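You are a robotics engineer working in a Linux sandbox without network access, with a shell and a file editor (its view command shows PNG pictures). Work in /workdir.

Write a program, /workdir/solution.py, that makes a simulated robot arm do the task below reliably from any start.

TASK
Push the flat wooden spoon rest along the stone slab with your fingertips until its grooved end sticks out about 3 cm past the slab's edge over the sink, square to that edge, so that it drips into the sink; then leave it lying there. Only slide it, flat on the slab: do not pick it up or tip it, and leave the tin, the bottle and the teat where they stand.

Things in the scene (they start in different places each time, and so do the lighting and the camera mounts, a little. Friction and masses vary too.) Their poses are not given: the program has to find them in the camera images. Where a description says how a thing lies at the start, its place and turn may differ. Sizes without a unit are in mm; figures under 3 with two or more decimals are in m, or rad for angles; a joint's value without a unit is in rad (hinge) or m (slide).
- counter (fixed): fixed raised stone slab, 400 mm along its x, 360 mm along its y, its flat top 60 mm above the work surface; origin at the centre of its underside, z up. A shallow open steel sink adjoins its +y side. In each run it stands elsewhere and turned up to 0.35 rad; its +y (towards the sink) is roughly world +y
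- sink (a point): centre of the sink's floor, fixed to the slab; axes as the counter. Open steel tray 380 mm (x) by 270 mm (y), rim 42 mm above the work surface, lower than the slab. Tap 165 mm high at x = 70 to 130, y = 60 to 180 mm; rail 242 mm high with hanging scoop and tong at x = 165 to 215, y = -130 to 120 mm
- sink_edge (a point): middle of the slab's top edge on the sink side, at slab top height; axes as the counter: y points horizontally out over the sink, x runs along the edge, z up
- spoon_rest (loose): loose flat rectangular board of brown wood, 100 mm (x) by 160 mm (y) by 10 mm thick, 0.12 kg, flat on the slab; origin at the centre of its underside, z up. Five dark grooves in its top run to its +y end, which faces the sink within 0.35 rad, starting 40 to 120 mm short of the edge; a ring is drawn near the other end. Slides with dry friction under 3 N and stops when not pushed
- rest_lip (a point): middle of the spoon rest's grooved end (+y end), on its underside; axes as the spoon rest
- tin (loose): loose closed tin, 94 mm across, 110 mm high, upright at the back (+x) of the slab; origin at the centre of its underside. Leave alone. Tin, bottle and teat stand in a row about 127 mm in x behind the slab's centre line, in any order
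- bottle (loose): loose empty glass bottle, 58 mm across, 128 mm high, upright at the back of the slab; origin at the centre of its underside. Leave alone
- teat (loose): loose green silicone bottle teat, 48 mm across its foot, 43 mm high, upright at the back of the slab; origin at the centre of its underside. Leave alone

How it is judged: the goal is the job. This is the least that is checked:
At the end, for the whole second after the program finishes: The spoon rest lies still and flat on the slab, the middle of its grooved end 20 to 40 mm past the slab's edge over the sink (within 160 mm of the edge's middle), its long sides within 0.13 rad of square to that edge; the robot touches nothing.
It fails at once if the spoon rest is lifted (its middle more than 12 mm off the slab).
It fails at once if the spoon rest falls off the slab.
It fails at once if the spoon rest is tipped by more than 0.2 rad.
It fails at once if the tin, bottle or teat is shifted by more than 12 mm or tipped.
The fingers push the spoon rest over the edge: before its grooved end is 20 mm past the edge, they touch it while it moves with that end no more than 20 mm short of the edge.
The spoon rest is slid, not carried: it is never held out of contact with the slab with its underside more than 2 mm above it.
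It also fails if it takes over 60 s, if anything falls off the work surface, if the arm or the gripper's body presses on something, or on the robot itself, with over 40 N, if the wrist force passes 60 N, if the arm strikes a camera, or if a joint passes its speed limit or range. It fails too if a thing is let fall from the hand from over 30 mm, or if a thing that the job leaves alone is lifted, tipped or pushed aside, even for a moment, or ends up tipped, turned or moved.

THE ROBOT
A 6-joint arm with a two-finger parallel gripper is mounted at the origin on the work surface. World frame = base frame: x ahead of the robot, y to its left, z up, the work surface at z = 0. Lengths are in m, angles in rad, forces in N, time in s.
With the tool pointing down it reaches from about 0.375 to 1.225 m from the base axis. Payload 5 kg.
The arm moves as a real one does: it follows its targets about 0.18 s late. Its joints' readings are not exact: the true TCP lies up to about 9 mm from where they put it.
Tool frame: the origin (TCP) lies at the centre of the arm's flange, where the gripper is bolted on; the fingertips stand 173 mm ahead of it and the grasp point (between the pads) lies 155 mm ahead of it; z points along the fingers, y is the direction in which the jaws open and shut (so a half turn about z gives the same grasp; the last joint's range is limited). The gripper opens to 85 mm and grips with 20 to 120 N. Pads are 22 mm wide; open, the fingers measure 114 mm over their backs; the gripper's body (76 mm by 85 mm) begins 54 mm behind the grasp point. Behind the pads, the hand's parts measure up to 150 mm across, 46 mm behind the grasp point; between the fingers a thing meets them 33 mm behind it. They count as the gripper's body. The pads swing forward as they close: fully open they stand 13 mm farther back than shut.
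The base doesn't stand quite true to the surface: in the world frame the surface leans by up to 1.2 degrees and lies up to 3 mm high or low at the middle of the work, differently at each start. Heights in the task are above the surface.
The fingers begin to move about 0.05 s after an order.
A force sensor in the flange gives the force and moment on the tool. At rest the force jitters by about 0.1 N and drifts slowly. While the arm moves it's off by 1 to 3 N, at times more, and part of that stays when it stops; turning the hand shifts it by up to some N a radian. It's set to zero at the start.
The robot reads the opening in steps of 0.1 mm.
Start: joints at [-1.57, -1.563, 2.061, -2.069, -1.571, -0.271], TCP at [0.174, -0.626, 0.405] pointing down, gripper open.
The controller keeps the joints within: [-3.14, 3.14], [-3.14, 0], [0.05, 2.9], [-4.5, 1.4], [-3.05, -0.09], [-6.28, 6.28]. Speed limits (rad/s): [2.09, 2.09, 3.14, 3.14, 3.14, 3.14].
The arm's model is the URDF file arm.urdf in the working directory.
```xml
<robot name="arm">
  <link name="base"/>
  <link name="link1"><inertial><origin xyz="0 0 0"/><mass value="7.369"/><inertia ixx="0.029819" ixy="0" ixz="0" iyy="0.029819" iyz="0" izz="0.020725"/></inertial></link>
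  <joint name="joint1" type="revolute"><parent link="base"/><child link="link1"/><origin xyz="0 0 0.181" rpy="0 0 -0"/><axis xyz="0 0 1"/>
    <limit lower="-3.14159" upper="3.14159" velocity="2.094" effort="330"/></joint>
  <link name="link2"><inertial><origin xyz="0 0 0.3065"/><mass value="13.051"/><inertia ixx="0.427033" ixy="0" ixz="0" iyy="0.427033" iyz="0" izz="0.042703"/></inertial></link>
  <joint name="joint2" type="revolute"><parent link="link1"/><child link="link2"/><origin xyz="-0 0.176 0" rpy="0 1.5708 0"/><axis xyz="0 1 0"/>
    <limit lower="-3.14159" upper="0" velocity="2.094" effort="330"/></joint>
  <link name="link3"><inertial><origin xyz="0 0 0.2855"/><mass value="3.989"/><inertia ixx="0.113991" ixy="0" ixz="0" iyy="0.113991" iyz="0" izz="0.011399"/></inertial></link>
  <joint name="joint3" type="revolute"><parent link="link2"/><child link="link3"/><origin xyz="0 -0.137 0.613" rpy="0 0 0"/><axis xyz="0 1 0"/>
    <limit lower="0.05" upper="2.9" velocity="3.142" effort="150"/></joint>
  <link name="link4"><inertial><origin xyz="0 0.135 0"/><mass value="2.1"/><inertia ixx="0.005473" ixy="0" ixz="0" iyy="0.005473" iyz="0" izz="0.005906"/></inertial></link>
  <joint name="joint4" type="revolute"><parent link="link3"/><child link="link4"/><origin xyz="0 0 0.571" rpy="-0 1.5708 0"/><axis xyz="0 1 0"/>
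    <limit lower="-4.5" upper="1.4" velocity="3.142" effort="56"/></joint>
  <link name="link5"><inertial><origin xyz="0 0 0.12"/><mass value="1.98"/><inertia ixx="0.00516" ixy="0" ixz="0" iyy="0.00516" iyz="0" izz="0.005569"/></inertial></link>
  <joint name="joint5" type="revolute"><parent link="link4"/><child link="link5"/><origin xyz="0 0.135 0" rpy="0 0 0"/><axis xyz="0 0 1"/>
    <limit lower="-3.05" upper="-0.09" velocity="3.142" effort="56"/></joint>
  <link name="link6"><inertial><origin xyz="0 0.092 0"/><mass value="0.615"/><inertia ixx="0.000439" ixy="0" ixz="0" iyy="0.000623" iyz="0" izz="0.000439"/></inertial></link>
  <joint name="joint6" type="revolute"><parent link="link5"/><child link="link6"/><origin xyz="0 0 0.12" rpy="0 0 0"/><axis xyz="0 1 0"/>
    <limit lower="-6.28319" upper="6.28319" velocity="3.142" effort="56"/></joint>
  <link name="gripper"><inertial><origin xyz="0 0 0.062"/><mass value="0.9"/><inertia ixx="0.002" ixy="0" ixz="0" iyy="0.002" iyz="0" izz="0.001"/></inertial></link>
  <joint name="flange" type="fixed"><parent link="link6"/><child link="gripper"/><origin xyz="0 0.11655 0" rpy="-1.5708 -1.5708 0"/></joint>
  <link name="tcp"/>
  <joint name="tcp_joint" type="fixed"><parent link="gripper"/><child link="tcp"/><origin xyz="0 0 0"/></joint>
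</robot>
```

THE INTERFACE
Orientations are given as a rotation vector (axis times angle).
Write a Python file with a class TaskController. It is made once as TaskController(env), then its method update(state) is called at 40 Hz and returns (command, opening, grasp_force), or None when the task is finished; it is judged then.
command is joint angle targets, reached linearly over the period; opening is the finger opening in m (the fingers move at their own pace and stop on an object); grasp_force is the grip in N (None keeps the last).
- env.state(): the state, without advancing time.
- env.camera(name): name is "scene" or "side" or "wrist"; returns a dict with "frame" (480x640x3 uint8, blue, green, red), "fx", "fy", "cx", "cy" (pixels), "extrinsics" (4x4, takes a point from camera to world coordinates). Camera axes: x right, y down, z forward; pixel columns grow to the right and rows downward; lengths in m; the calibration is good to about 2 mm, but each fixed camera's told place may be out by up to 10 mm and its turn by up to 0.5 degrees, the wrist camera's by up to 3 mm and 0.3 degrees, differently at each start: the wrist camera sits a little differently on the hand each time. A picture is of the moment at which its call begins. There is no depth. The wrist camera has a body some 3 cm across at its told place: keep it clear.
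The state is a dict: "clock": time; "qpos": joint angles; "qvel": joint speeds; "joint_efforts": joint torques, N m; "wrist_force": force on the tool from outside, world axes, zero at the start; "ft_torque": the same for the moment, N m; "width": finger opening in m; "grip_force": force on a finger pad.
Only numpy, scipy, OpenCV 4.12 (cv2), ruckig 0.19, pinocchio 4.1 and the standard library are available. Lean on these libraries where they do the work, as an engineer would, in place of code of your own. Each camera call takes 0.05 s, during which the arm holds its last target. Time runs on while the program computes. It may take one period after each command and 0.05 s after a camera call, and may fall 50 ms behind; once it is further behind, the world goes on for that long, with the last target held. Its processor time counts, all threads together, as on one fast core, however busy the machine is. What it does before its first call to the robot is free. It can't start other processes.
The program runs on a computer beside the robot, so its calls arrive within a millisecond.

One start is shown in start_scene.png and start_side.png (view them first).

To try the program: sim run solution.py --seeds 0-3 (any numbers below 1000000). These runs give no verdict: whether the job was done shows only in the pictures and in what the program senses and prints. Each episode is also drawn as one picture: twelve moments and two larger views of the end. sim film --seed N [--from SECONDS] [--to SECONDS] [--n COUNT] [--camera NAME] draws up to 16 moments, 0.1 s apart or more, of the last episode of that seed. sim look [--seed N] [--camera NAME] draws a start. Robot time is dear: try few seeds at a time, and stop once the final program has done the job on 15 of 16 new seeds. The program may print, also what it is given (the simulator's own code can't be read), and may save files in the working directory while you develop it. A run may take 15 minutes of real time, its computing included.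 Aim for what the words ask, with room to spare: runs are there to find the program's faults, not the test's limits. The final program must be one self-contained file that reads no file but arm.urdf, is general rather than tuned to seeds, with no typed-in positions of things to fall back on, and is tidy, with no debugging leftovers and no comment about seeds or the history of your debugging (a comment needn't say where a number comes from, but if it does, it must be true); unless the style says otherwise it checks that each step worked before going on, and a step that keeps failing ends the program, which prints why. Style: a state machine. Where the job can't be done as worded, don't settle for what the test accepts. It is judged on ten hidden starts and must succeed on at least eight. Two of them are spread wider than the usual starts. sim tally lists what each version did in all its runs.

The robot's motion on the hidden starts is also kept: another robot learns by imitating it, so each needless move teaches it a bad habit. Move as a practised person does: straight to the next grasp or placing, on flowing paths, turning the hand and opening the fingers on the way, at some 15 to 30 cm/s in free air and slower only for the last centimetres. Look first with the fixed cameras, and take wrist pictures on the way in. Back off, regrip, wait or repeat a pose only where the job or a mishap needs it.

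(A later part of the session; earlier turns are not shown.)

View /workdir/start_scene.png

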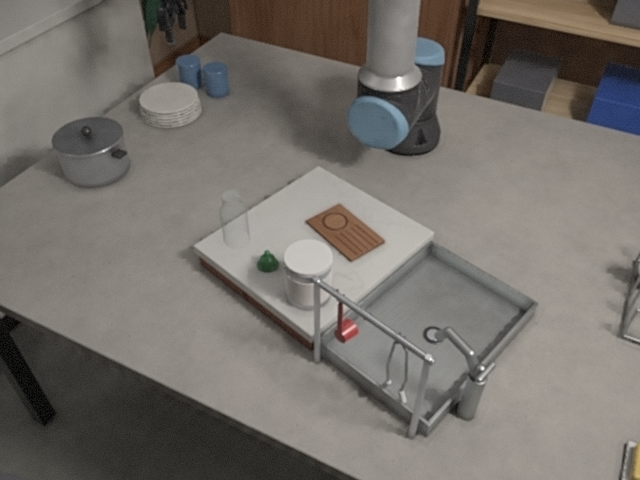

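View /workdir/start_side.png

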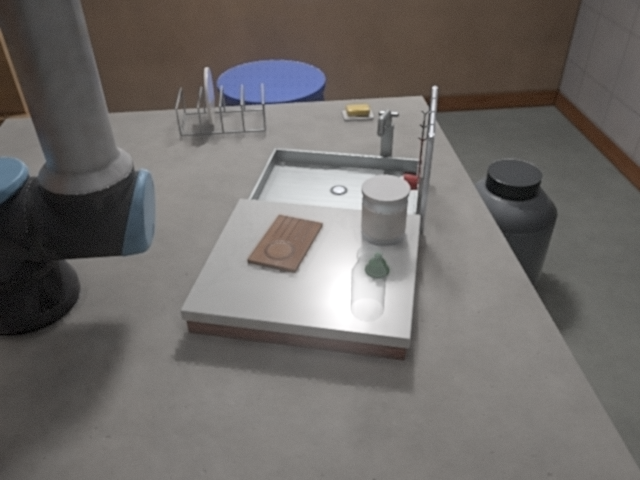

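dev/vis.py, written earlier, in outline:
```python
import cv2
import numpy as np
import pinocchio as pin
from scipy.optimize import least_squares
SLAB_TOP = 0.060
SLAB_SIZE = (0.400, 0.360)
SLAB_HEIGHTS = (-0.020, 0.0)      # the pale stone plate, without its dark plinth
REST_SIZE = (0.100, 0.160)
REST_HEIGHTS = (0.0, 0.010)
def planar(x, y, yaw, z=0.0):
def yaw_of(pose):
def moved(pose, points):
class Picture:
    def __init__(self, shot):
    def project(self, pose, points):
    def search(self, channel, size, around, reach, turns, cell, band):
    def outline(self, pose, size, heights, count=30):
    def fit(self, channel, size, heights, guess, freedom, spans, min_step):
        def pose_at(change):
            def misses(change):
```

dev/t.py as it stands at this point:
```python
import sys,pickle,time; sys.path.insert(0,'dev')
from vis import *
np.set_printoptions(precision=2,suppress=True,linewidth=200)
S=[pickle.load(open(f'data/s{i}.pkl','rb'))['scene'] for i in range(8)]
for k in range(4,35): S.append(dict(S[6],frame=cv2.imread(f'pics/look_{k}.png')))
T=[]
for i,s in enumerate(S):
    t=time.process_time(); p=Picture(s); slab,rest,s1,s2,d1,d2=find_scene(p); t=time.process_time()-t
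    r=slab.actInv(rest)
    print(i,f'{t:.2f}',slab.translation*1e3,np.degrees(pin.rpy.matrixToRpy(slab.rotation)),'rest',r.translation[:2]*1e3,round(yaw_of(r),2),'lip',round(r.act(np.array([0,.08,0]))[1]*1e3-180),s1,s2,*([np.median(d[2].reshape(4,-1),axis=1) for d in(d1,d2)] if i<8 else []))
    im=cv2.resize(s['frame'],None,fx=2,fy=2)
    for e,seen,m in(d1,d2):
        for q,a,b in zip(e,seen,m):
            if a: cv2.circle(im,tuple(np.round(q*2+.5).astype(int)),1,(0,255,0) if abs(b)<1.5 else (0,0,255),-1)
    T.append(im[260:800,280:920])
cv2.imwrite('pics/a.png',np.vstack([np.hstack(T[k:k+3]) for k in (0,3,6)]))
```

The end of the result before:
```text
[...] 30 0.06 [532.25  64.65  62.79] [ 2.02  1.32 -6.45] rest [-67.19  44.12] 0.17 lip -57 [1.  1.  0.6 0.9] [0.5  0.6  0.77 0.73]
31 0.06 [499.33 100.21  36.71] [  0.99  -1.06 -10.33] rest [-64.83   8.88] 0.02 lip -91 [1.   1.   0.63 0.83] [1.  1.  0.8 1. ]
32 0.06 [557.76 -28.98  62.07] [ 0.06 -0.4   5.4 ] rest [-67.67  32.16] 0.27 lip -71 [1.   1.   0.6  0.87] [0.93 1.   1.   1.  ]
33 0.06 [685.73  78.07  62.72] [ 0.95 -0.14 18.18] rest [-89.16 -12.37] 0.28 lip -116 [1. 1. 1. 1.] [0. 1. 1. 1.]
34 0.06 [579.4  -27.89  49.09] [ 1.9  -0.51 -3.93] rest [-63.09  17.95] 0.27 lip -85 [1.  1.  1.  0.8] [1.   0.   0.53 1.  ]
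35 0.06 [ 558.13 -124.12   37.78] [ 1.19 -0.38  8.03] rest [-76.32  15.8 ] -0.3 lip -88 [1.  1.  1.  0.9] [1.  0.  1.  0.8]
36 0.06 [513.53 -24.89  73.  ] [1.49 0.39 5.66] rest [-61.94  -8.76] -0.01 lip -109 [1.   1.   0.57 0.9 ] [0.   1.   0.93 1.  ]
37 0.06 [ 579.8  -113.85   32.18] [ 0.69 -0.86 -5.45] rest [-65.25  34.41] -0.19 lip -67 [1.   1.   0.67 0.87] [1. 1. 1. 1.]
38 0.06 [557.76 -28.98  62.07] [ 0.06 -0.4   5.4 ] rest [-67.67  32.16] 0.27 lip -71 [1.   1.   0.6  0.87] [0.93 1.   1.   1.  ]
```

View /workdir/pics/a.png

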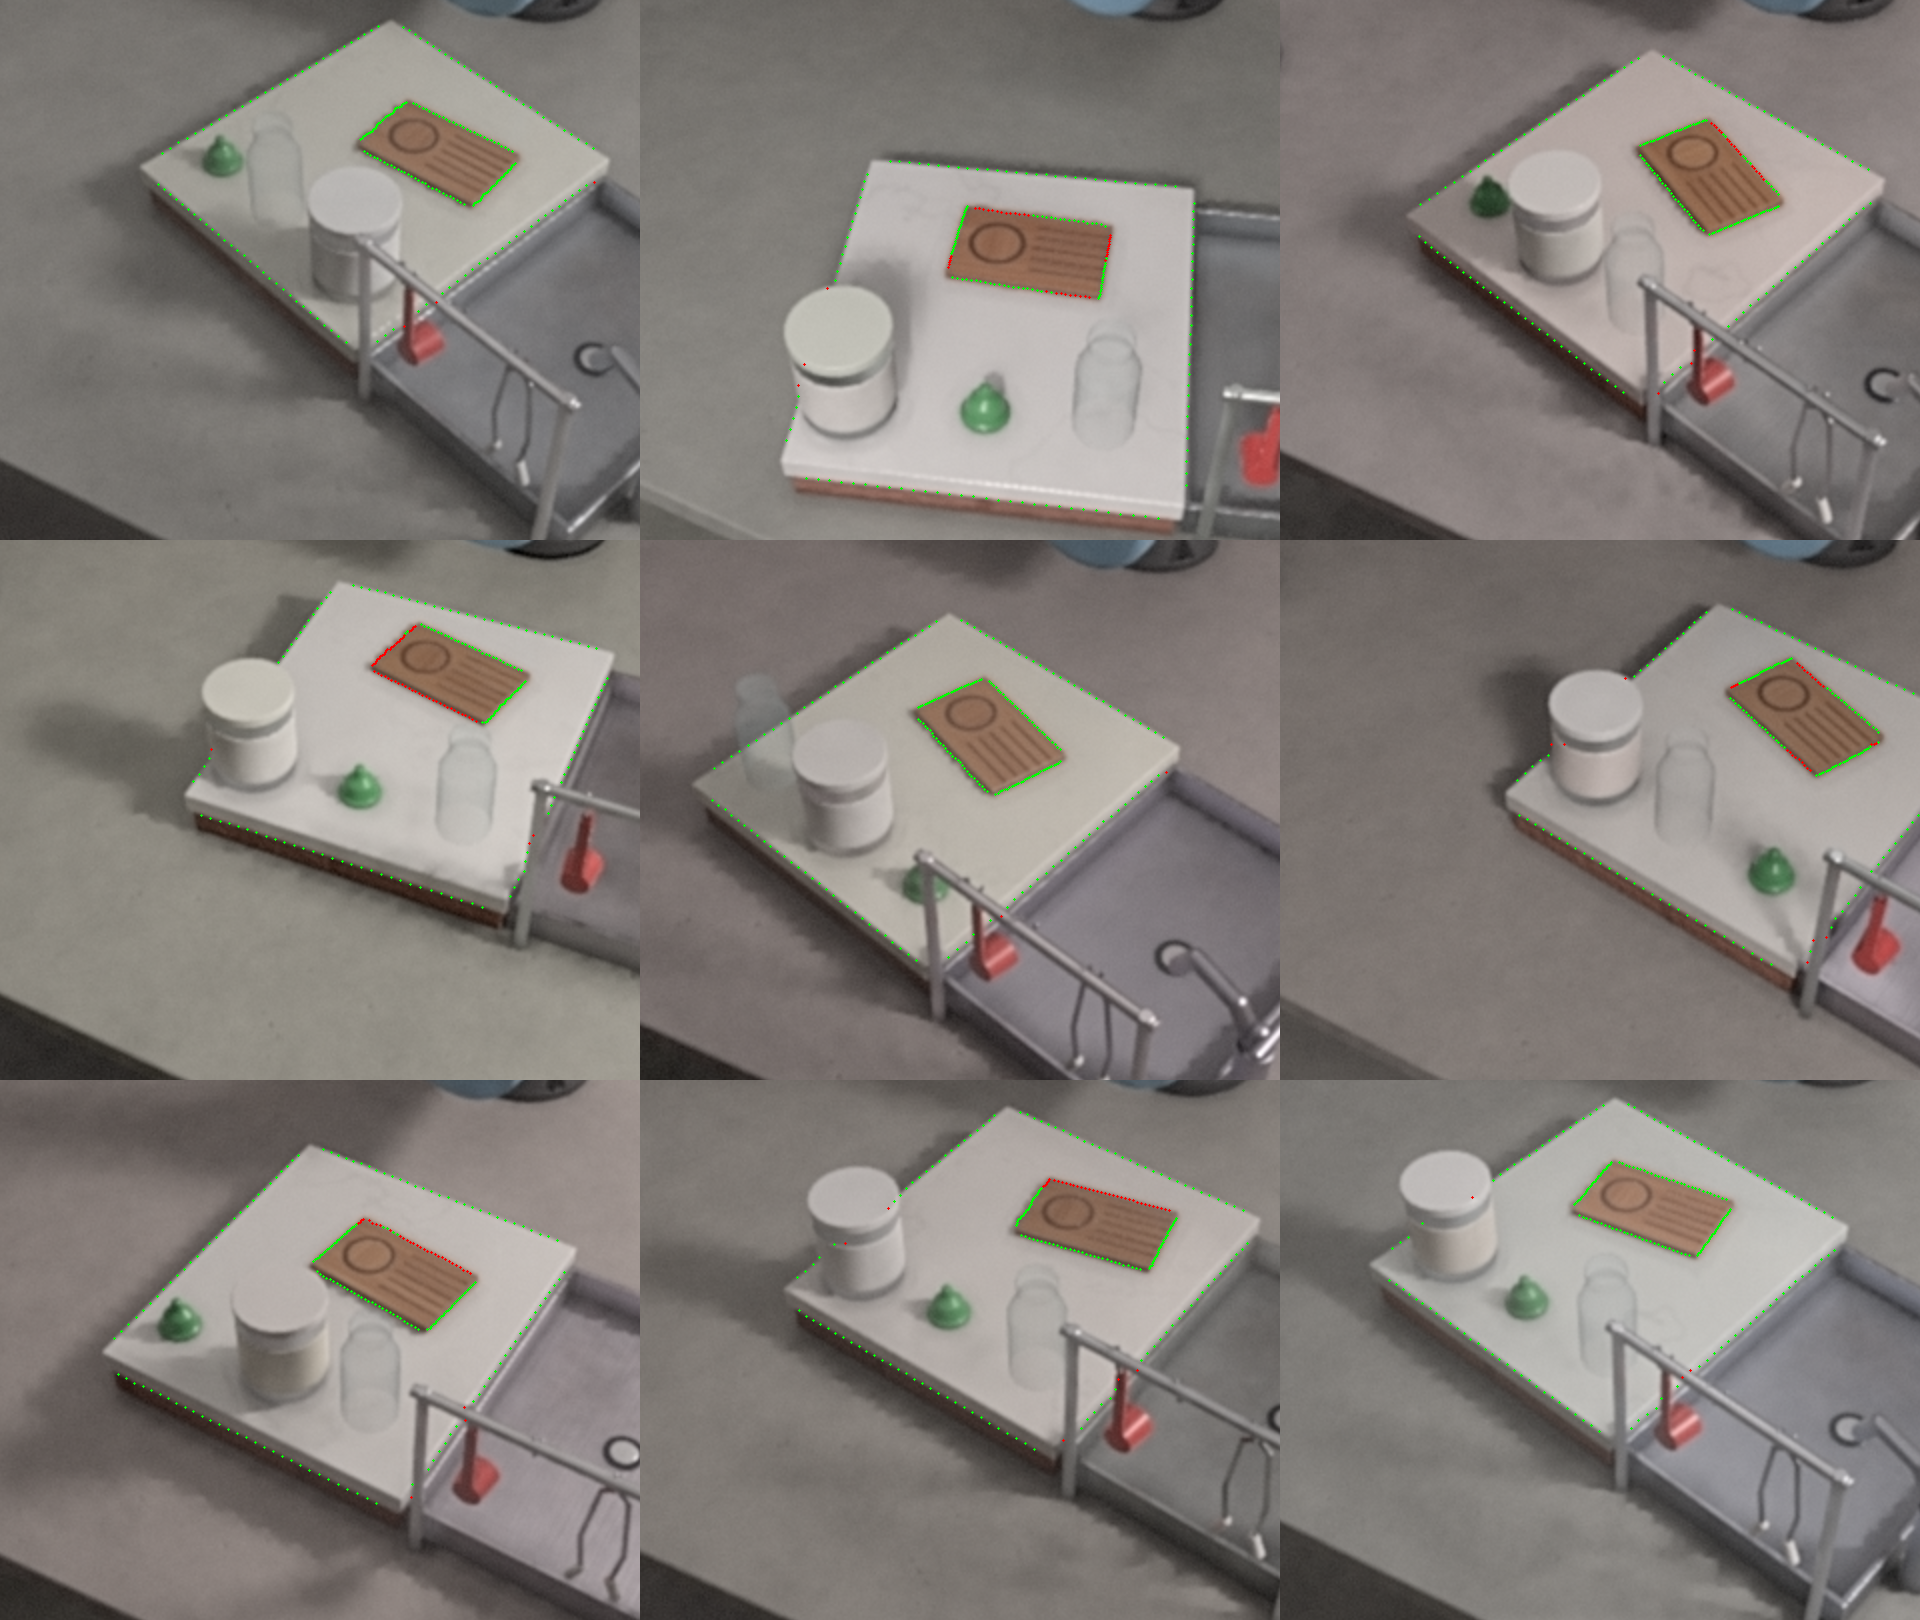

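```bash
cd /workdir; cat > dev/t2.py <<'E'
import sys,pickle,time; sys.path.insert(0,'dev')
import vis
from vis import *
np.set_printoptions(precision=2,suppress=True,linewidth=200)
S=[pickle.load(open(f'data/s{i}.pkl','rb')) for i in range(8)]
P=[Picture(s['scene']) for s in S]; F=[find_scene(p) for p in P]
for th in (.016,.018,.020,.022):
  for lin in (0,1):
    o=[]
    for s,p,f in zip(S,P,F):
        ch=np.exp(p.paleness)/300 if lin else p.paleness
        g=planar(*f[0].translation[:2],yaw_of(f[0]),.06)
        sl,_=p.fit(ch,SLAB_SIZE,(-th,0),g,np.array([.03,.03,.01,.015,.015,.1]),(.015,.008,.008),.04)
        e,seen,m=p.dbg
        o.append([sl.translation[2]*1e3,*np.degrees(pin.rpy.matrixToRpy(sl.rotation)[:2]),np.median(abs(m[seen])), sl.actInv(f[0]).translation[1]*1e3])
    print(th,lin,np.mean(o,0),np.std(o,0))
for k in (1,1.2,1.5,2,100):
    o=[]
    for s,p,f in zip(S,P,F):
        b,g,r=cv2.split(cv2.GaussianBlur(s['scene']['frame'].astype('f4'),(0,0),.7))
        ch=(r-k*b)/(k*150)
        re,_=p.fit(ch,REST_SIZE,REST_HEIGHTS,f[1],np.array([.03,.03,0,0,0,.2]),(.012,.008,.008),.04)
        e,seen,m=p.dbg
        o.append([*np.median(m.reshape(4,-1),1),*f[0].actInv(re).translation[:2]*1e3])
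    print(k,np.mean(o,0),np.std(o,0))
E
python3 dev/t2.py
```

```text
0.016 0 [59.79  0.48  0.3   0.1  -2.51] [5.33 0.94 0.66 0.04 2.14]
0.016 1 [56.11  0.35  0.14  0.1  -0.53] [7.75 0.8  0.75 0.05 2.82]
0.018 0 [59.06  0.61  0.47  0.09 -1.47] [4.76 0.85 0.67 0.04 0.8 ]
0.018 1 [54.23  0.32  0.06  0.1   0.94] [7.66 0.79 0.72 0.05 2.76]
0.02 0 [57.08  0.59  0.42  0.09  0.1 ] [4.36 0.85 0.66 0.03 0.18]
0.02 1 [52.34  0.31  0.    0.1   2.43] [7.54 0.77 0.71 0.05 2.91]
0.022 0 [55.18  0.58  0.36  0.09  1.63] [4.17 0.82 0.65 0.04 0.93]
0.022 1 [51.69  0.44  0.17  0.1   3.47] [7.98 0.69 0.75 0.05 3.44]
1 [  1.09   1.15   0.77   0.36 -74.86  22.47] [ 0.86  0.84  0.28  0.1  12.48 11.55]
1.2 [  0.6    0.52   0.22   0.17 -73.45  23.28] [ 0.52  0.65  0.3   0.2  12.42 11.58]
1.5 [  0.39   0.28   0.01   0.14 -72.96  23.39] [ 0.36  0.47  0.49  0.19 12.52 11.62]
2 [  0.36   0.14  -0.13   0.05 -72.94  23.44] [ 0.44  0.44  0.63  0.2  12.77 11.6 ]
100 [  0.27   0.08  -0.27  -0.   -72.75  23.53] [ 0.38  0.55  0.6   0.19 12.7  11.69]
```

```bash
cd /workdir; python3 -c "
import pinocchio as pin,numpy as np
m=pin.buildModelFromUrdf('arm.urdf');d=m.createData();pin.framesForwardKinematics(m,d,np.array([-1.57,-1.563,2.061,-2.069,-1.571,-0.271]));print(d.oMf[m.getFrameId('tcp')])"
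cat > solution.py <<'E'
"""Slide the spoon rest with two fingertips until its grooved end overhangs the sink.

LOOK      find the slab and the spoon rest with the scene camera
REACH     swing to a spot behind the spoon rest, taking a wrist picture on the way down
LOWER     go on down to the spot as the wrist camera saw it
TOUCH     feel for the slab, since the spoon rest is no thicker than the arm's error
PUSH      steer the spoon rest square, and measure how far it still has to go
FINISH    push it the last centimetres, and check where it lies
WITHDRAW  back off and rise; then end, or LOOK again after a mishap
"""
from collections import deque

import cv2
import numpy as np
import pinocchio as pin
from ruckig import InputParameter, OutputParameter, Result, Ruckig
from scipy.integrate import cumulative_trapezoid
from scipy.interpolate import BPoly
from scipy.optimize import least_squares

cv2.setNumThreads(1)

PERIOD = 0.025
UP = np.array([0.0, 0.0, 1.0])

# The slab's and the spoon rest's frames lie at their centres, in the plane of the slab's top.
SLAB_TOP = 0.060
SLAB_SIZE = (0.400, 0.360)
SLAB_HEIGHTS = (-0.019, 0.0)        # the pale stone plate, without its dark plinth
REST_SIZE = (0.100, 0.160)
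REST_HEIGHTS = (0.0, 0.010)

OVERHANG = 0.030
OVERHANG_TOLERANCE = 0.007
SKEW_TOLERANCE = 0.09
LANE = (-0.135, -0.030)             # slab x to end within: off its side, and clear of the tin's row

FULL_OPENING = 0.085                # leaves the wrist camera a view between the fingers
PUSH_OPENING = 0.064
GRIP_FORCE = 60.0
FINGER_LENGTH = 0.167               # flange to fingertips at PUSH_OPENING
PUSH_OFFSET = REST_SIZE[1] / 2 + 0.011  # from the middle of the pads to the spoon rest's centre
LANDING_GAP = 0.014                 # between the pads and the spoon rest when they come down
PICTURE_HEIGHT = 0.095
FEEL_HEIGHT = 0.006                 # the slab is felt for from this far above where it was seen
FEEL_DEPTH = 0.015
RIDE_HEIGHT = 0.004
CLEAR_HEIGHT = 0.080
CHECK_DISTANCE = 0.030              # before the end of the push

FREE_SPEED = 0.28
PUSH_SPEED = 0.08
FEEL_SPEED = 0.012
TURN_RATE = 5.0                     # rad per metre pushed at which both fingers stay in contact
PIVOT = 0.060                       # the point this far ahead of the centre never moves sideways

TOUCH_FORCE = 3.0
JAM_FORCE = 20.0
MAX_ATTEMPTS = 3


class Mishap(Exception):
    """A step did not work, but another attempt may."""


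def planar(x, y, yaw, z=0.0):
    return pin.SE3(pin.rpy.rpyToMatrix(0.0, 0.0, yaw), np.array([x, y, z], float))


def yaw_of(pose):
    return float(np.arctan2(pose.rotation[1, 0], pose.rotation[0, 0]))


def waypoint(pose):
    return np.append(pose.translation, yaw_of(pose))


def overhang_of(rest_on_slab):
    return (rest_on_slab * planar(0, REST_SIZE[1] / 2, 0)).translation[1] - SLAB_SIZE[1] / 2


class Picture:
    """A calibrated camera picture, in which the slab and the spoon rest are found by their outlines."""

    def __init__(self, shot):
        extrinsics = np.asarray(shot["extrinsics"], float)
        self.camera = pin.SE3(extrinsics[:3, :3], extrinsics[:3, 3])
        self.intrinsics = np.array([[shot["fx"], 0, shot["cx"]], [0, shot["fy"], shot["cy"]], [0, 0, 1]])
        blue, green, red = cv2.split(cv2.GaussianBlur(shot["frame"].astype(np.float32), (0, 0), 0.7))
        self.paleness = np.log(blue + green + 40)
        self.brownness = np.clip((red - blue) / (red + blue + 30), -0.1, 0.4)
        self.wood_contrast = (red - 2 * blue) / 300     # linear, so that blur does not shift its edges

    def find_slab(self):
        """The slab's pose, looked for around the spoon rest, which is looked for wherever the arm reaches."""
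        rest = self._search(self.brownness, REST_SIZE, planar(0.65, 0, 0, SLAB_TOP), reach=0.42,
                            turns=np.arange(-1.0, 1.01, 0.1), band=0.025)
        slab = self._search(self.paleness, SLAB_SIZE, planar(*rest.translation[:2], 0, SLAB_TOP), reach=0.16,
                            turns=np.arange(-0.7, 0.71, 0.04), band=0.015)
        slab, seen = self._fit(self.paleness, None, SLAB_SIZE, SLAB_HEIGHTS, slab,
                               freedom=(0.03, 0.03, 0.005, 0.01, 0.01, 0.1), spans=(0.03, 0.012, 0.008))
        if seen.min() < 0.3 or seen.mean() < 0.6:
            raise Mishap("the slab's outline was not found")
        return slab

    def find_rest(self, slab):
        """The spoon rest's pose on the slab, wherever it lies there."""
        rest = self._search(self.brownness, REST_SIZE, slab, reach=0.17, turns=np.arange(-0.8, 0.81, 0.05), band=0.025)
        return self.track_rest(slab, slab.actInv(rest))

    def track_rest(self, slab, guess):
        """The spoon rest's pose on the slab, within 2 cm of a guess."""
        rest, seen = self._fit(self.wood_contrast, self.brownness, REST_SIZE, REST_HEIGHTS, slab * guess,
                               freedom=(0.03, 0.03, 0, 0, 0, 0.2), spans=(0.025, 0.012, 0.006))
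        if seen[:2].max() < 0.5 or seen[2:].max() < 0.5 or seen.mean() < 0.4:
            raise Mishap("the spoon rest's outline was not found")
        return slab.actInv(rest)

    def sight_rest(self, guess):
        """The spoon rest's pose in the world, height included, from close behind it."""
        rest, seen = self._fit(self.wood_contrast, self.brownness, REST_SIZE, REST_HEIGHTS, guess,
                               freedom=(0.03, 0.03, 0.01, 0, 0, 0.1), spans=(0.04, 0.015, 0.005))
        if seen[2] < 0.4 or seen[:2].max() < 0.25:
            raise Mishap("the wrist camera did not see the spoon rest's near end")
        return rest

    def _project(self, pose, points):
        in_camera = self.camera.actInv(pose)
        rays = (points @ in_camera.rotation.T + in_camera.translation) @ self.intrinsics.T
        return rays[:, :2] / rays[:, 2:]

    def _search(self, channel, size, around, reach, turns, band, cell=0.005):
        """Coarse pose, in the plane of `around`, of the rectangle whose rim stands out most from its surroundings."""
        rim, margin = round(band / cell), round(reach / cell)
        template = np.full([round(side / cell) + 2 * rim for side in size[::-1]], -1, np.float32)
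        template[rim:-rim, rim:-rim] = 1
        template[2 * rim:-2 * rim, 2 * rim:-2 * rim] = 0
        template[template > 0] /= np.sum(template > 0)
        template[template < 0] /= np.sum(template < 0)
        height, width = (side + 2 * margin for side in template.shape)
        cells = np.array([[cell, 0, -cell * (width - 1) / 2], [0, cell, -cell * (height - 1) / 2], [0, 0, 1]])
        candidates = []
        for turn in turns:
            frame = around * planar(0, 0, turn)
            homography = self.intrinsics @ self.camera.actInv(frame).homogeneous[:3, [0, 1, 3]] @ cells
            plan_view = cv2.warpPerspective(channel, homography, (width, height), borderMode=cv2.BORDER_REPLICATE,
                                            flags=cv2.INTER_LINEAR | cv2.WARP_INVERSE_MAP)
            _, score, _, (column, row) = cv2.minMaxLoc(cv2.matchTemplate(plan_view, template, cv2.TM_CCORR))
            candidates.append((score, frame * planar((column - margin) * cell, (row - margin) * cell, 0)))
        return max(candidates, key=lambda candidate: candidate[0])[1]

    def _outline(self, pose, size, heights, count=30):
        """Points along the -x, +x, -y and +y sides of a box's silhouette, and their anticlockwise directions."""
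        eye = pose.actInv(self.camera.translation)
        points, tangents = [], []
        for axis, sign in ((0, -1), (0, 1), (1, -1), (1, 1)):
            side = np.zeros((count, 3))
            side[:, axis] = sign * size[axis] / 2
            side[:, 1 - axis] = np.linspace(-0.45, 0.45, count) * size[1 - axis]
            side[:, 2] = heights[0] if sign * eye[axis] > size[axis] / 2 else heights[1]
            points.append(side)
            tangents.append(np.tile(np.cross(UP, sign * np.eye(3)[axis]), (count, 1)))
        return np.vstack(points), np.vstack(tangents)

    def _fit(self, channel, colour, size, heights, guess, freedom, spans):
        """Fit a box's silhouette to the places where `channel` (and `colour`, if given) falls going outwards.

        `freedom` is how far the pose may be from `guess` (along x, y and z, then about them), and `spans` how far
        to look for the edges in each round. Returns the pose, and the share of each side that agrees with it.
        """
        def pose_at(change):
            change = change * freedom
            return guess * pin.SE3(pin.exp3(change[3:]), change[:3])

        def fall(image, probes, half_width):
            ahead, behind = (cv2.remap(image, (probes + side * half_width * outward[:, None]).astype(np.float32),
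                                       None, cv2.INTER_LINEAR, borderValue=np.nan) for side in (1, -1))
            return np.nan_to_num(behind - ahead)

        def misses(change):
            return np.sum((self._project(pose_at(change), points) - edges) * outward, axis=1)

        change = np.zeros(6)
        for span in spans:
            pose = pose_at(change)
            points, tangents = self._outline(pose, size, heights)
            pixels = self._project(pose, points)
            along = self._project(pose, points + span * tangents) - pixels
            lengths = np.linalg.norm(along, axis=1, keepdims=True)
            outward = along[:, ::-1] * [-1, 1] / lengths
            reach = max(3.0, lengths.mean())
            offsets = np.arange(-reach, reach, 0.25)
            probes = pixels[:, None] + offsets[:, None] * outward[:, None]
            falls = cv2.GaussianBlur(fall(channel, probes, 1.0), (9, 1), 2)
            if colour is not None:
                falls *= fall(colour, probes, 4.0) > 0.08
            found = falls.max(axis=1) > 0.04
            edges = pixels + offsets[falls.argmax(axis=1), None] * outward
            change = least_squares(lambda c: np.append(misses(c)[found], 0.5 * c), change, loss="cauchy",
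                                   f_scale=max(0.8, reach / 6), max_nfev=15, ftol=1e-4).x
        self.dbg = (edges, found, misses(change))  #DEV
        agreeing = found & (np.abs(misses(change)) < 2.0)
        return pose_at(change), agreeing.reshape(4, -1).mean(axis=1)


class Arm:
    """Kinematics of the point between the fingertips. At yaw 0 the hand pushes along +y, its camera trailing."""

    TIPS = pin.SE3(np.array([[0.0, 1, 0], [1, 0, 0], [0, 0, -1]]), FINGER_LENGTH * UP)

    def __init__(self):
        self.model = pin.buildModelFromUrdf("arm.urdf")
        self.data = self.model.createData()
        self.tcp = self.model.getFrameId("tcp")

    def _tcp_pose(self, joints):
        pin.framesForwardKinematics(self.model, self.data, joints)
        return self.data.oMf[self.tcp]

    def tips(self, joints):
        return self._tcp_pose(np.asarray(joints, float)) * self.TIPS

    def solve(self, point, joints):
        """Joint angles near `joints` that put the fingertips at the waypoint (x, y, z, yaw), pointing down."""
        x, y, z, yaw = point
        goal = planar(x, y, yaw, z) * self.TIPS.inverse()
        for _ in range(20):
            error = pin.log6(self._tcp_pose(joints).actInv(goal)).vector
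            if np.linalg.norm(error) < 1e-6:
                if np.all(joints > self.model.lowerPositionLimit) and np.all(joints < self.model.upperPositionLimit):
                    return joints
                break
            jacobian = pin.computeFrameJacobian(self.model, self.data, joints, self.tcp)
            joints = joints + np.linalg.lstsq(jacobian, error, rcond=1e-4)[0]
        raise Mishap("the path leaves the arm's reach")


class Move:
    """Jerk-limited travel along a path of waypoints (x, y, z, yaw)."""

    def __init__(self, points, speed, braking=0.6, start_speed=0.0, end_speed=0.0):
        self.points = points
        self.distances = np.append(0, np.cumsum(np.linalg.norm(np.diff(points[:, :3], axis=0), axis=1)))
        self.ruckig, self.input, self.output = Ruckig(1, PERIOD), InputParameter(1), OutputParameter(1)
        self.input.current_velocity = [start_speed]
        self.input.target_position, self.input.target_velocity = [self.distances[-1]], [end_speed]
        self.input.max_velocity, self.input.max_jerk = [speed], [6.0]
        self.input.max_acceleration, self.input.min_acceleration = [2.5 * speed], [-braking]
        self.done = False

    @property
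    def speed(self):
        return self.input.current_velocity[0]

    @property
    def remaining(self):
        return self.input.target_position[0] - self.input.current_position[0]

    def extend(self, distance):
        self.input.target_position = [min(self.input.target_position[0] + distance, self.distances[-1])]

    def step(self):
        if not self.done:
            self.done = self.ruckig.update(self.input, self.output) != Result.Working
            self.output.pass_to_input(self.input)
        return np.array([np.interp(self.input.current_position[0], self.distances, row) for row in self.points.T])


def curve(*controls):
    """Waypoints along a Bezier curve."""
    return BPoly(np.array(controls)[:, None], [0, 1])(np.linspace(0, 1, 300))


def raised(point, height):
    return point + np.append(height * UP, 0)


def landing(rest):
    """The waypoint on the slab just behind the spoon rest."""
    return waypoint(rest * planar(0, -PUSH_OFFSET - LANDING_GAP, 0))


def slide(rest_on_slab, spare):
    """Poses on the slab through which to push the spoon rest, ending `spare` beyond its goal.

    It is steered like a cart, along its heading, so that the push stays between the two fingertips.
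    """
    skew = yaw_of(rest_on_slab)
    start = (rest_on_slab * planar(0, PIVOT, 0)).translation
    length = SLAB_SIZE[1] / 2 + OVERHANG - (REST_SIZE[1] / 2 - PIVOT) - start[1]
    advance = np.linspace(0, length + spare, 150)
    turn_length = min(max(abs(skew) / TURN_RATE, 0.6 * length), 0.9 * length)
    turning = np.interp(advance / turn_length, [0, 0.15, 0.8, 1], [0, 1, 1, 0])
    turned = cumulative_trapezoid(turning, advance, initial=0)
    yaws = skew * (1 - turned / turned[-1])
    xs = start[0] - cumulative_trapezoid(np.tan(yaws), advance, initial=0)
    sidestep = np.clip(np.clip(xs[-1], *LANE) - xs[-1], -0.1 * length, 0.1 * length)
    xs += sidestep * np.minimum(advance / length, 1) ** 2
    return [planar(x, start[1] + y, yaw) * planar(0, -PIVOT, 0) for x, y, yaw in zip(xs, advance, yaws)]


class TaskController:
    """Each state is a method that is called once per period and returns the next state, or None at the end."""

    def __init__(self, env):
        self.env = env
        self.arm = Arm()
        self.joints = np.array(env.state()["qpos"], float)
        self.target = waypoint(self.arm.tips(self.joints))
        self.opening = FULL_OPENING
        self.move = None
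        self.forces = deque(maxlen=12)
        self.seen_slab = None       # where the scene camera puts the slab
        self.slab = None            # where the arm finds it
        self.rest_on_slab = None
        self.mishaps = []
        self.state = self.look

    def update(self, state):
        self.tips = self.arm.tips(state["qpos"])
        self.forces.append(np.array(state["wrist_force"], float))
        try:
            self.state = self.state()
            if self.state is None:
                return None
            if self.move is not None:
                target = self.move.step()
                self.joints, self.target = self.arm.solve(target, self.joints), target
        except Mishap as mishap:
            print(f"attempt {len(self.mishaps) + 1} failed: {mishap}")
            self.mishaps.append(str(mishap))
            self.state = self.start_withdrawal(then=self.retry)
        return self.joints, self.opening, GRIP_FORCE

    # States

    def look(self):
        picture = Picture(self.env.camera("scene"))
        if self.seen_slab is None:
            self.seen_slab = self.slab = picture.find_slab()
        self.rest_on_slab = picture.find_rest(self.seen_slab)
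        if overhang_of(self.rest_on_slab) > OVERHANG - OVERHANG_TOLERANCE:
            return self.report(self.rest_on_slab)
        spot = landing(self.slab * self.rest_on_slab)
        above = raised(spot, max(self.target[2] - spot[2], 1.6 * PICTURE_HEIGHT))
        self.picture_level = spot[2] + PICTURE_HEIGHT
        self.opening = FULL_OPENING
        self.move = Move(curve(self.target, above, above, spot), FREE_SPEED, braking=0.15)
        return self.reach

    def reach(self):
        self.check_for_jam(np.median(self.forces, axis=0))
        if self.target[2] > self.picture_level or self.move.remaining > 1.2 * PICTURE_HEIGHT:
            return self.reach
        rest = Picture(self.env.camera("wrist")).sight_rest(self.slab * self.rest_on_slab)
        self.slab = rest * self.rest_on_slab.inverse()
        end = raised(landing(rest), FEEL_HEIGHT)
        drop = self.target[2] - end[2]
        self.opening = PUSH_OPENING
        self.move = Move(curve(self.target, raised(self.target, -0.25 * drop), raised(end, 0.5 * drop), end),
                         self.move.speed, braking=0.25, start_speed=self.move.speed, end_speed=FEEL_SPEED)
        return self.lower

    def lower(self):
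        self.check_for_jam(np.median(self.forces, axis=0))
        if not self.move.done:
            return self.lower
        self.move = Move(curve(self.target, raised(self.target, -FEEL_HEIGHT - FEEL_DEPTH)), FEEL_SPEED,
                         start_speed=FEEL_SPEED)
        return self.touch

    def touch(self):
        self.free_force = np.median(self.forces, axis=0)
        if self.forces[-1][2] - self.free_force[2] < TOUCH_FORCE:
            if self.move.done:
                raise Mishap("the fingertips did not meet the slab")
            return self.touch
        height = self.slab.actInv(self.tips).translation[2]
        self.slab = self.slab * planar(0, 0, 0, height)
        self.target[2] = self.tips.translation[2]
        self.start_push()
        return self.push

    def push(self):
        self.check_for_jam(self.free_force)
        if self.move.remaining > CHECK_DISTANCE:
            return self.push
        expected = self.pushed_rest()
        seen = Picture(self.env.camera("scene")).track_rest(self.seen_slab, expected)
        shortfall = overhang_of(expected) - overhang_of(seen)
        if abs(shortfall) > 0.012 or abs(yaw_of(seen) - yaw_of(expected)) > 0.15:
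            raise Mishap("the spoon rest is not following the fingertips")
        self.move.extend(shortfall)
        return self.finish

    def finish(self):
        self.check_for_jam(self.free_force)
        if not self.move.done or np.linalg.norm(self.tips.translation[:2] - self.target[:2]) > 0.001:
            return self.finish
        seen = Picture(self.env.camera("scene")).track_rest(self.seen_slab, self.pushed_rest())
        if overhang_of(seen) < OVERHANG - OVERHANG_TOLERANCE:
            raise Mishap("the spoon rest stopped short")
        self.rest_on_slab = seen
        return self.start_withdrawal(then=self.confirm)

    def withdraw(self):
        return self.after_withdrawal if self.move is None or self.move.done else self.withdraw

    def confirm(self):
        return self.report(Picture(self.env.camera("scene")).track_rest(self.seen_slab, self.rest_on_slab))

    def retry(self):
        if len(self.mishaps) < MAX_ATTEMPTS:
            return self.look
        print("giving up: " + "; ".join(self.mishaps))
        return None

    # Helpers

    def start_push(self):
        """Lift the fingertips off the slab while closing the gap, then follow the spoon rest's planned slide."""
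        spare = 0.015
        fingers = planar(0, -PUSH_OFFSET, 0, RIDE_HEIGHT)
        poses = [self.slab * pose * fingers for pose in slide(self.rest_on_slab, spare)]
        above = raised(self.target, RIDE_HEIGHT)
        run_up = curve(self.target, above, above, waypoint(poses[0]))
        self.move = Move(np.vstack([run_up[:-1], [waypoint(pose) for pose in poses]]), PUSH_SPEED, braking=0.2)
        self.move.extend(-spare)

    def start_withdrawal(self, then):
        """Back away from the spoon rest before rising, so that the pads cannot drag it up."""
        self.after_withdrawal = then
        self.move = None
        if self.slab is not None:
            here = self.target
            back = waypoint(planar(here[0], here[1], here[3], here[2]) * planar(0, -0.02, 0, 0.002))
            clear = raised(back, self.slab.translation[2] + CLEAR_HEIGHT - back[2])
            if clear[2] > back[2]:
                self.move = Move(curve(here, back, clear), 0.2)
        return self.withdraw

    def pushed_rest(self):
        """Where the spoon rest lies on the slab if it is against both fingertips."""
        rest = self.slab.actInv(self.tips * planar(0, PUSH_OFFSET, 0))
        return planar(*rest.translation[:2], yaw_of(rest))

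    def check_for_jam(self, free_force):
        if np.linalg.norm(self.forces[-1] - free_force) > JAM_FORCE:
            raise Mishap("the hand met something that does not yield")

    @staticmethod
    def report(rest_on_slab):
        overhang, skew = overhang_of(rest_on_slab), yaw_of(rest_on_slab)
        good = abs(overhang - OVERHANG) <= OVERHANG_TOLERANCE and abs(skew) <= SKEW_TOLERANCE
        verdict = "done" if good else "stopping, as pushing on cannot mend it"
        print(f"{verdict}: the spoon rest overhangs by {1000 * overhang:.1f} mm, {skew:+.3f} rad off square")
E
cat > dev/wrap_tail.py <<'E'

import pickle as _pk, hashlib as _h, time as _t
_Base=TaskController
class _Env:
    def __init__(s,env): s.env=env; s.shots=[]
    def state(s): return s.env.state()
    def camera(s,n):
        c=s.env.camera(n); s.shots.append((n,c)); return c
class TaskController(_Base):
    def __init__(s,env):
        super().__init__(_Env(env)); s.log=[]; s.ev=[]; s.extra=None
    def update(s,st):
        if s.extra is not None: return s.survey(st)
        name=s.state.__name__; t=_t.process_time()
        r=super().update(st)
        t=_t.process_time()-t
        s.log.append((st['clock'],name,waypoint(s.tips),s.target.copy(),np.array(st['wrist_force']),st['width'],np.array(st['qvel'])))
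        if r is None or s.state.__name__!=name:
            s.ev.append((name,st['clock'],None if s.slab is None else s.slab.homogeneous.copy(),None if s.rest_on_slab is None else s.rest_on_slab.homogeneous.copy()))
            if s.rest_on_slab is not None:
                print(f"{st['clock']:.2f} end {name} cpu {t*1e3:.0f} slab",np.round(waypoint(s.slab)*1e3,1),'rest',np.round(waypoint(s.rest_on_slab)*1e3,1))
        if r is None:
            if SURVEY:
                g=waypoint(s.slab*s.rest_on_slab*planar(0,0.10,0,0.13))
                s.extra=Move(curve(s.target,raised(s.target,.05),g),0.25); s.n=0
                return s.survey(st)
            s.save()
        return r
    def survey(s,st):
        s.joints=s.arm.solve(s.extra.step(),s.joints); s.n+=s.extra.done
        if s.n>14:
            s.env.camera('wrist'); s.save(); return None
        return s.joints,0.085,60
    def save(s):
        h=_h.md5(s.env.shots[0][1]['frame'].tobytes()).hexdigest()[:6]; print('log',h)
        _pk.dump(dict(log=s.log,ev=s.ev,shots=s.env.shots,seen=s.seen_slab.homogeneous),open(f'/workdir/data/run_{h}.pkl','wb'))
E
cat > dev/mk.sh <<'E'
(cat solution.py; echo "SURVEY=$1"; cat dev/wrap_tail.py) > dev/logged.py
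E
sh dev/mk.sh 1
```

```text
  R =
    0.268466    -0.963289 -0.000207055
   -0.963289    -0.268466 -0.000197475
 0.000134638  0.000252469           -1
  p =  0.174475 -0.626311  0.404704
```

```bash
cd /workdir; sed -i 's/\[\[0.0, 1, 0\], \[1, 0, 0\], \[0, 0, -1\]\]/[[0.0, -1, 0], [-1, 0, 0], [0, 0, -1]]/' solution.py; sh dev/mk.sh 1
cat > dev/off.py <<'E'
import sys,pickle; sys.path.insert(0,'.')
from solution import *
np.set_printoptions(precision=3,suppress=True,linewidth=200)
S=[pickle.load(open(f'data/s{i}.pkl','rb')) for i in range(8)]
class E:
    def state(s): return S[0]['state']
    def camera(s,n): return S[5][n]
c=TaskController(E()); st=dict(S[0]['state'])
for k in range(200):
    q,_,_=c.update(st); st['qpos']=q
    if k%10==0: print(k,c.state.__name__,c.target,q,c.move.speed)
    if c.target[2]<c.picture_level: break
c.start_push(); print(c.move.points[290::15])
SS=[s['scene'] for s in S]+[dict(S[6]['scene'],frame=cv2.imread(f'pics/look_{k}.png')) for k in range(4,34)]
for s in SS:
    p=Picture(s); sl=p.find_slab(); r=p.find_rest(sl); e,f,m=p.dbg
    print(waypoint(r),round(overhang_of(r),3),(f&(abs(m)<2)).reshape(4,-1).mean(1),waypoint(slide(r,0)[-1]))
E
python3 dev/off.py
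```

```text
0 reach [ 0.175 -0.626  0.238  0.272] [-1.57  -1.563  2.061 -2.069 -1.571 -0.271] 0.0018750000000000004
10 reach [ 0.18  -0.61   0.238  0.254] [-1.561 -1.587  2.085 -2.069 -1.571 -0.244] 0.15166666666666664
20 reach [ 0.198 -0.555  0.238  0.192] [-1.527 -1.668  2.161 -2.063 -1.571 -0.149] 0.28
30 reach [ 0.221 -0.489  0.238  0.118] [-1.477 -1.769  2.243 -2.045 -1.571 -0.025] 0.28
40 reach [ 0.243 -0.423  0.237  0.044] [-1.414 -1.869  2.314 -2.016 -1.571  0.113] 0.28
50 reach [ 0.265 -0.356  0.237 -0.031] [-1.333 -1.965  2.373 -1.979 -1.571  0.268] 0.28
60 reach [ 0.288 -0.29   0.236 -0.105] [-1.23  -2.052  2.419 -1.938 -1.571  0.446] 0.28
70 reach [ 0.31  -0.224  0.234 -0.179] [-1.098 -2.119  2.451 -1.903 -1.571  0.652] 0.28
80 reach [ 0.332 -0.157  0.231 -0.254] [-0.936 -2.157  2.472 -1.886 -1.571  0.889] 0.28
90 reach [ 0.354 -0.092  0.224 -0.327] [-0.749 -2.156  2.485 -1.899 -1.571  1.149] 0.2683359775057279
100 reach [ 0.374 -0.034  0.211 -0.392] [-0.573 -2.117  2.494 -1.948 -1.571  1.389] 0.23083597750572804
110 reach [ 0.388  0.009  0.184 -0.44 ] [-0.442 -2.051  2.517 -2.037 -1.571  1.568] 0.19333597750572817
[[ 0.401  0.042  0.077 -0.464]
 [ 0.405  0.048  0.069 -0.458]
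 [ 0.42   0.057  0.069 -0.393]
 [ 0.435  0.066  0.069 -0.321]
 [ 0.449  0.076  0.069 -0.249]
 [ 0.463  0.087  0.069 -0.178]
 [ 0.469  0.1    0.07  -0.151]
 [ 0.471  0.114  0.07  -0.151]
 [ 0.473  0.127  0.07  -0.151]
 [ 0.475  0.141  0.07  -0.151]
 [ 0.477  0.154  0.071 -0.151]]
[-0.061  0.033 -0.     0.161] -0.068 [1. 1. 1. 1.] [-0.076  0.13   0.     0.   ]
[-0.08   0.013 -0.    -0.062] -0.087 [1. 1. 1. 1.] [-0.074  0.13   0.     0.   ]
[-0.069  0.031  0.    -0.311] -0.073 [1. 1. 1. 1.] [-0.041  0.13   0.     0.   ]
[-0.089  0.013 -0.    -0.234] -0.089 [1. 1. 1. 1.] [-0.067  0.13   0.     0.   ]
[-0.064  0.011  0.    -0.228] -0.091 [1. 1. 1. 1.] [-0.042  0.13   0.     0.   ]
[-0.089  0.013 -0.    -0.314] -0.091 [1. 1. 1. 1.] [-0.059  0.13   0.     0.   ]
[-0.055  0.027  0.    -0.122] -0.074 [1. 1. 1. 1.] [-0.044  0.13   0.     0.   ]
[-0.081  0.037  0.     0.217] -0.065 [1. 1. 1. 1.] [-0.1   0.13  0.    0.  ]
[-0.068 -0.003  0.     0.242] -0.106 [1. 1. 1. 1.] [-0.092  0.13   0.     0.   ]
[-0.085  0.043  0.    -0.256] -0.06 [1. 1. 1. 1.] [-0.063  0.13   0.     0.   ]
[-0.079  0.004  0.    -0.272] -0.099 [1. 1. 1. 1.] [-0.053  0.13   0.     0.   ]
[-0.088  0.044  0.    -0.348] -0.061 [1. 1. 1. 1.] [-0.056  0.13   0.     0.   ]
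[-0.069  0.019  0.     0.146] -0.082 [1. 1. 1. 1.] [-0.083  0.13   0.     0.   ]
[-0.071 -0.001  0.    -0.106] -0.101 [1. 1. 1. 1.] [-0.061  0.13   0.     0.   ]
[-0.069 -0.008  0.     0.248] -0.111 [1. 1. 1. 1.] [-0.095  0.13   0.     0.   ]
[-0.083  0.012  0.     0.079] -0.088 [1. 1. 1. 1.] [-0.091  0.13   0.     0.   ]
[-0.057  0.021 -0.     0.049] -0.079 [1. 1. 1. 1.] [-0.062  0.13   0.     0.   ]
[-0.08   0.03   0.     0.034] -0.07 [1. 1. 1. 1.] [-0.083  0.13   0.     0.   ]
[-0.077 -0.007 -0.     0.338] -0.112 [1. 1. 1. 1.] [-0.111  0.13   0.     0.   ]
[-0.068  0.045  0.    -0.266] -0.058 [1. 1. 1. 1.] [-0.045  0.13   0.     0.   ]
[-0.074  0.044 -0.     0.227] -0.058 [1. 1. 1. 1.] [-0.093  0.13   0.     0.   ]
[-0.067  0.039  0.    -0.193] -0.063 [1. 1. 1. 1.] [-0.05  0.13  0.    0.  ]
[-0.071  0.022 -0.    -0.285] -0.081 [1. 1. 1. 1.] [-0.045  0.13   0.     0.   ]
[-0.091  0.001 -0.     0.201] -0.1 [1. 1. 1. 1.] [-0.111  0.13   0.     0.   ]
[-0.062  0.021 -0.    -0.241] -0.082 [1.  0.7 1.  0.8] [-0.04  0.13  0.    0.  ]
[-0.057  0.035 -0.    -0.207] -0.067 [1.  0.7 1.  1. ] [-0.039  0.13   0.     0.   ]
[-0.084  0.    -0.     0.322] -0.104 [1. 1. 1. 1.] [-0.116  0.13   0.     0.   ]
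[-0.086 -0.008 -0.    -0.082] -0.109 [1. 1. 1. 1.] [-0.078  0.13   0.     0.   ]
[-0.064  0.039  0.    -0.273] -0.064 [1. 1. 1. 1.] [-0.04  0.13  0.    0.  ]
[-0.06  -0.009 -0.    -0.226] -0.111 [1. 1. 1. 1.] [-0.037  0.13   0.     0.   ]
[-0.068  0.044 -0.     0.122] -0.057 [1. 1. 1. 1.] [-0.078  0.13   0.     0.   ]
[-0.064  0.01   0.     0.035] -0.09 [1. 1. 1. 1.] [-0.067  0.13   0.     0.   ]
[-0.067  0.032 -0.     0.285] -0.071 [1.    1.    0.267 1.   ] [-0.092  0.13   0.     0.   ]
[-0.087 -0.012  0.     0.288] -0.116 [1. 1. 1. 1.] [-0.116  0.13   0.     0.   ]
[-0.067  0.018 -0.     0.258] -0.085 [1. 1. 1. 1.] [-0.091  0.13   0.     0.   ]
[-0.078  0.015 -0.    -0.302] -0.089 [1.    1.    1.    0.967] [-0.05  0.13  0.    0.  ]
[-0.059 -0.008 -0.    -0.005] -0.108 [1. 1. 1. 1.] [-0.059  0.13   0.     0.   ]
[-0.065  0.035  0.    -0.189] -0.067 [1. 1. 1. 1.] [-0.048  0.13   0.     0.   ]
```

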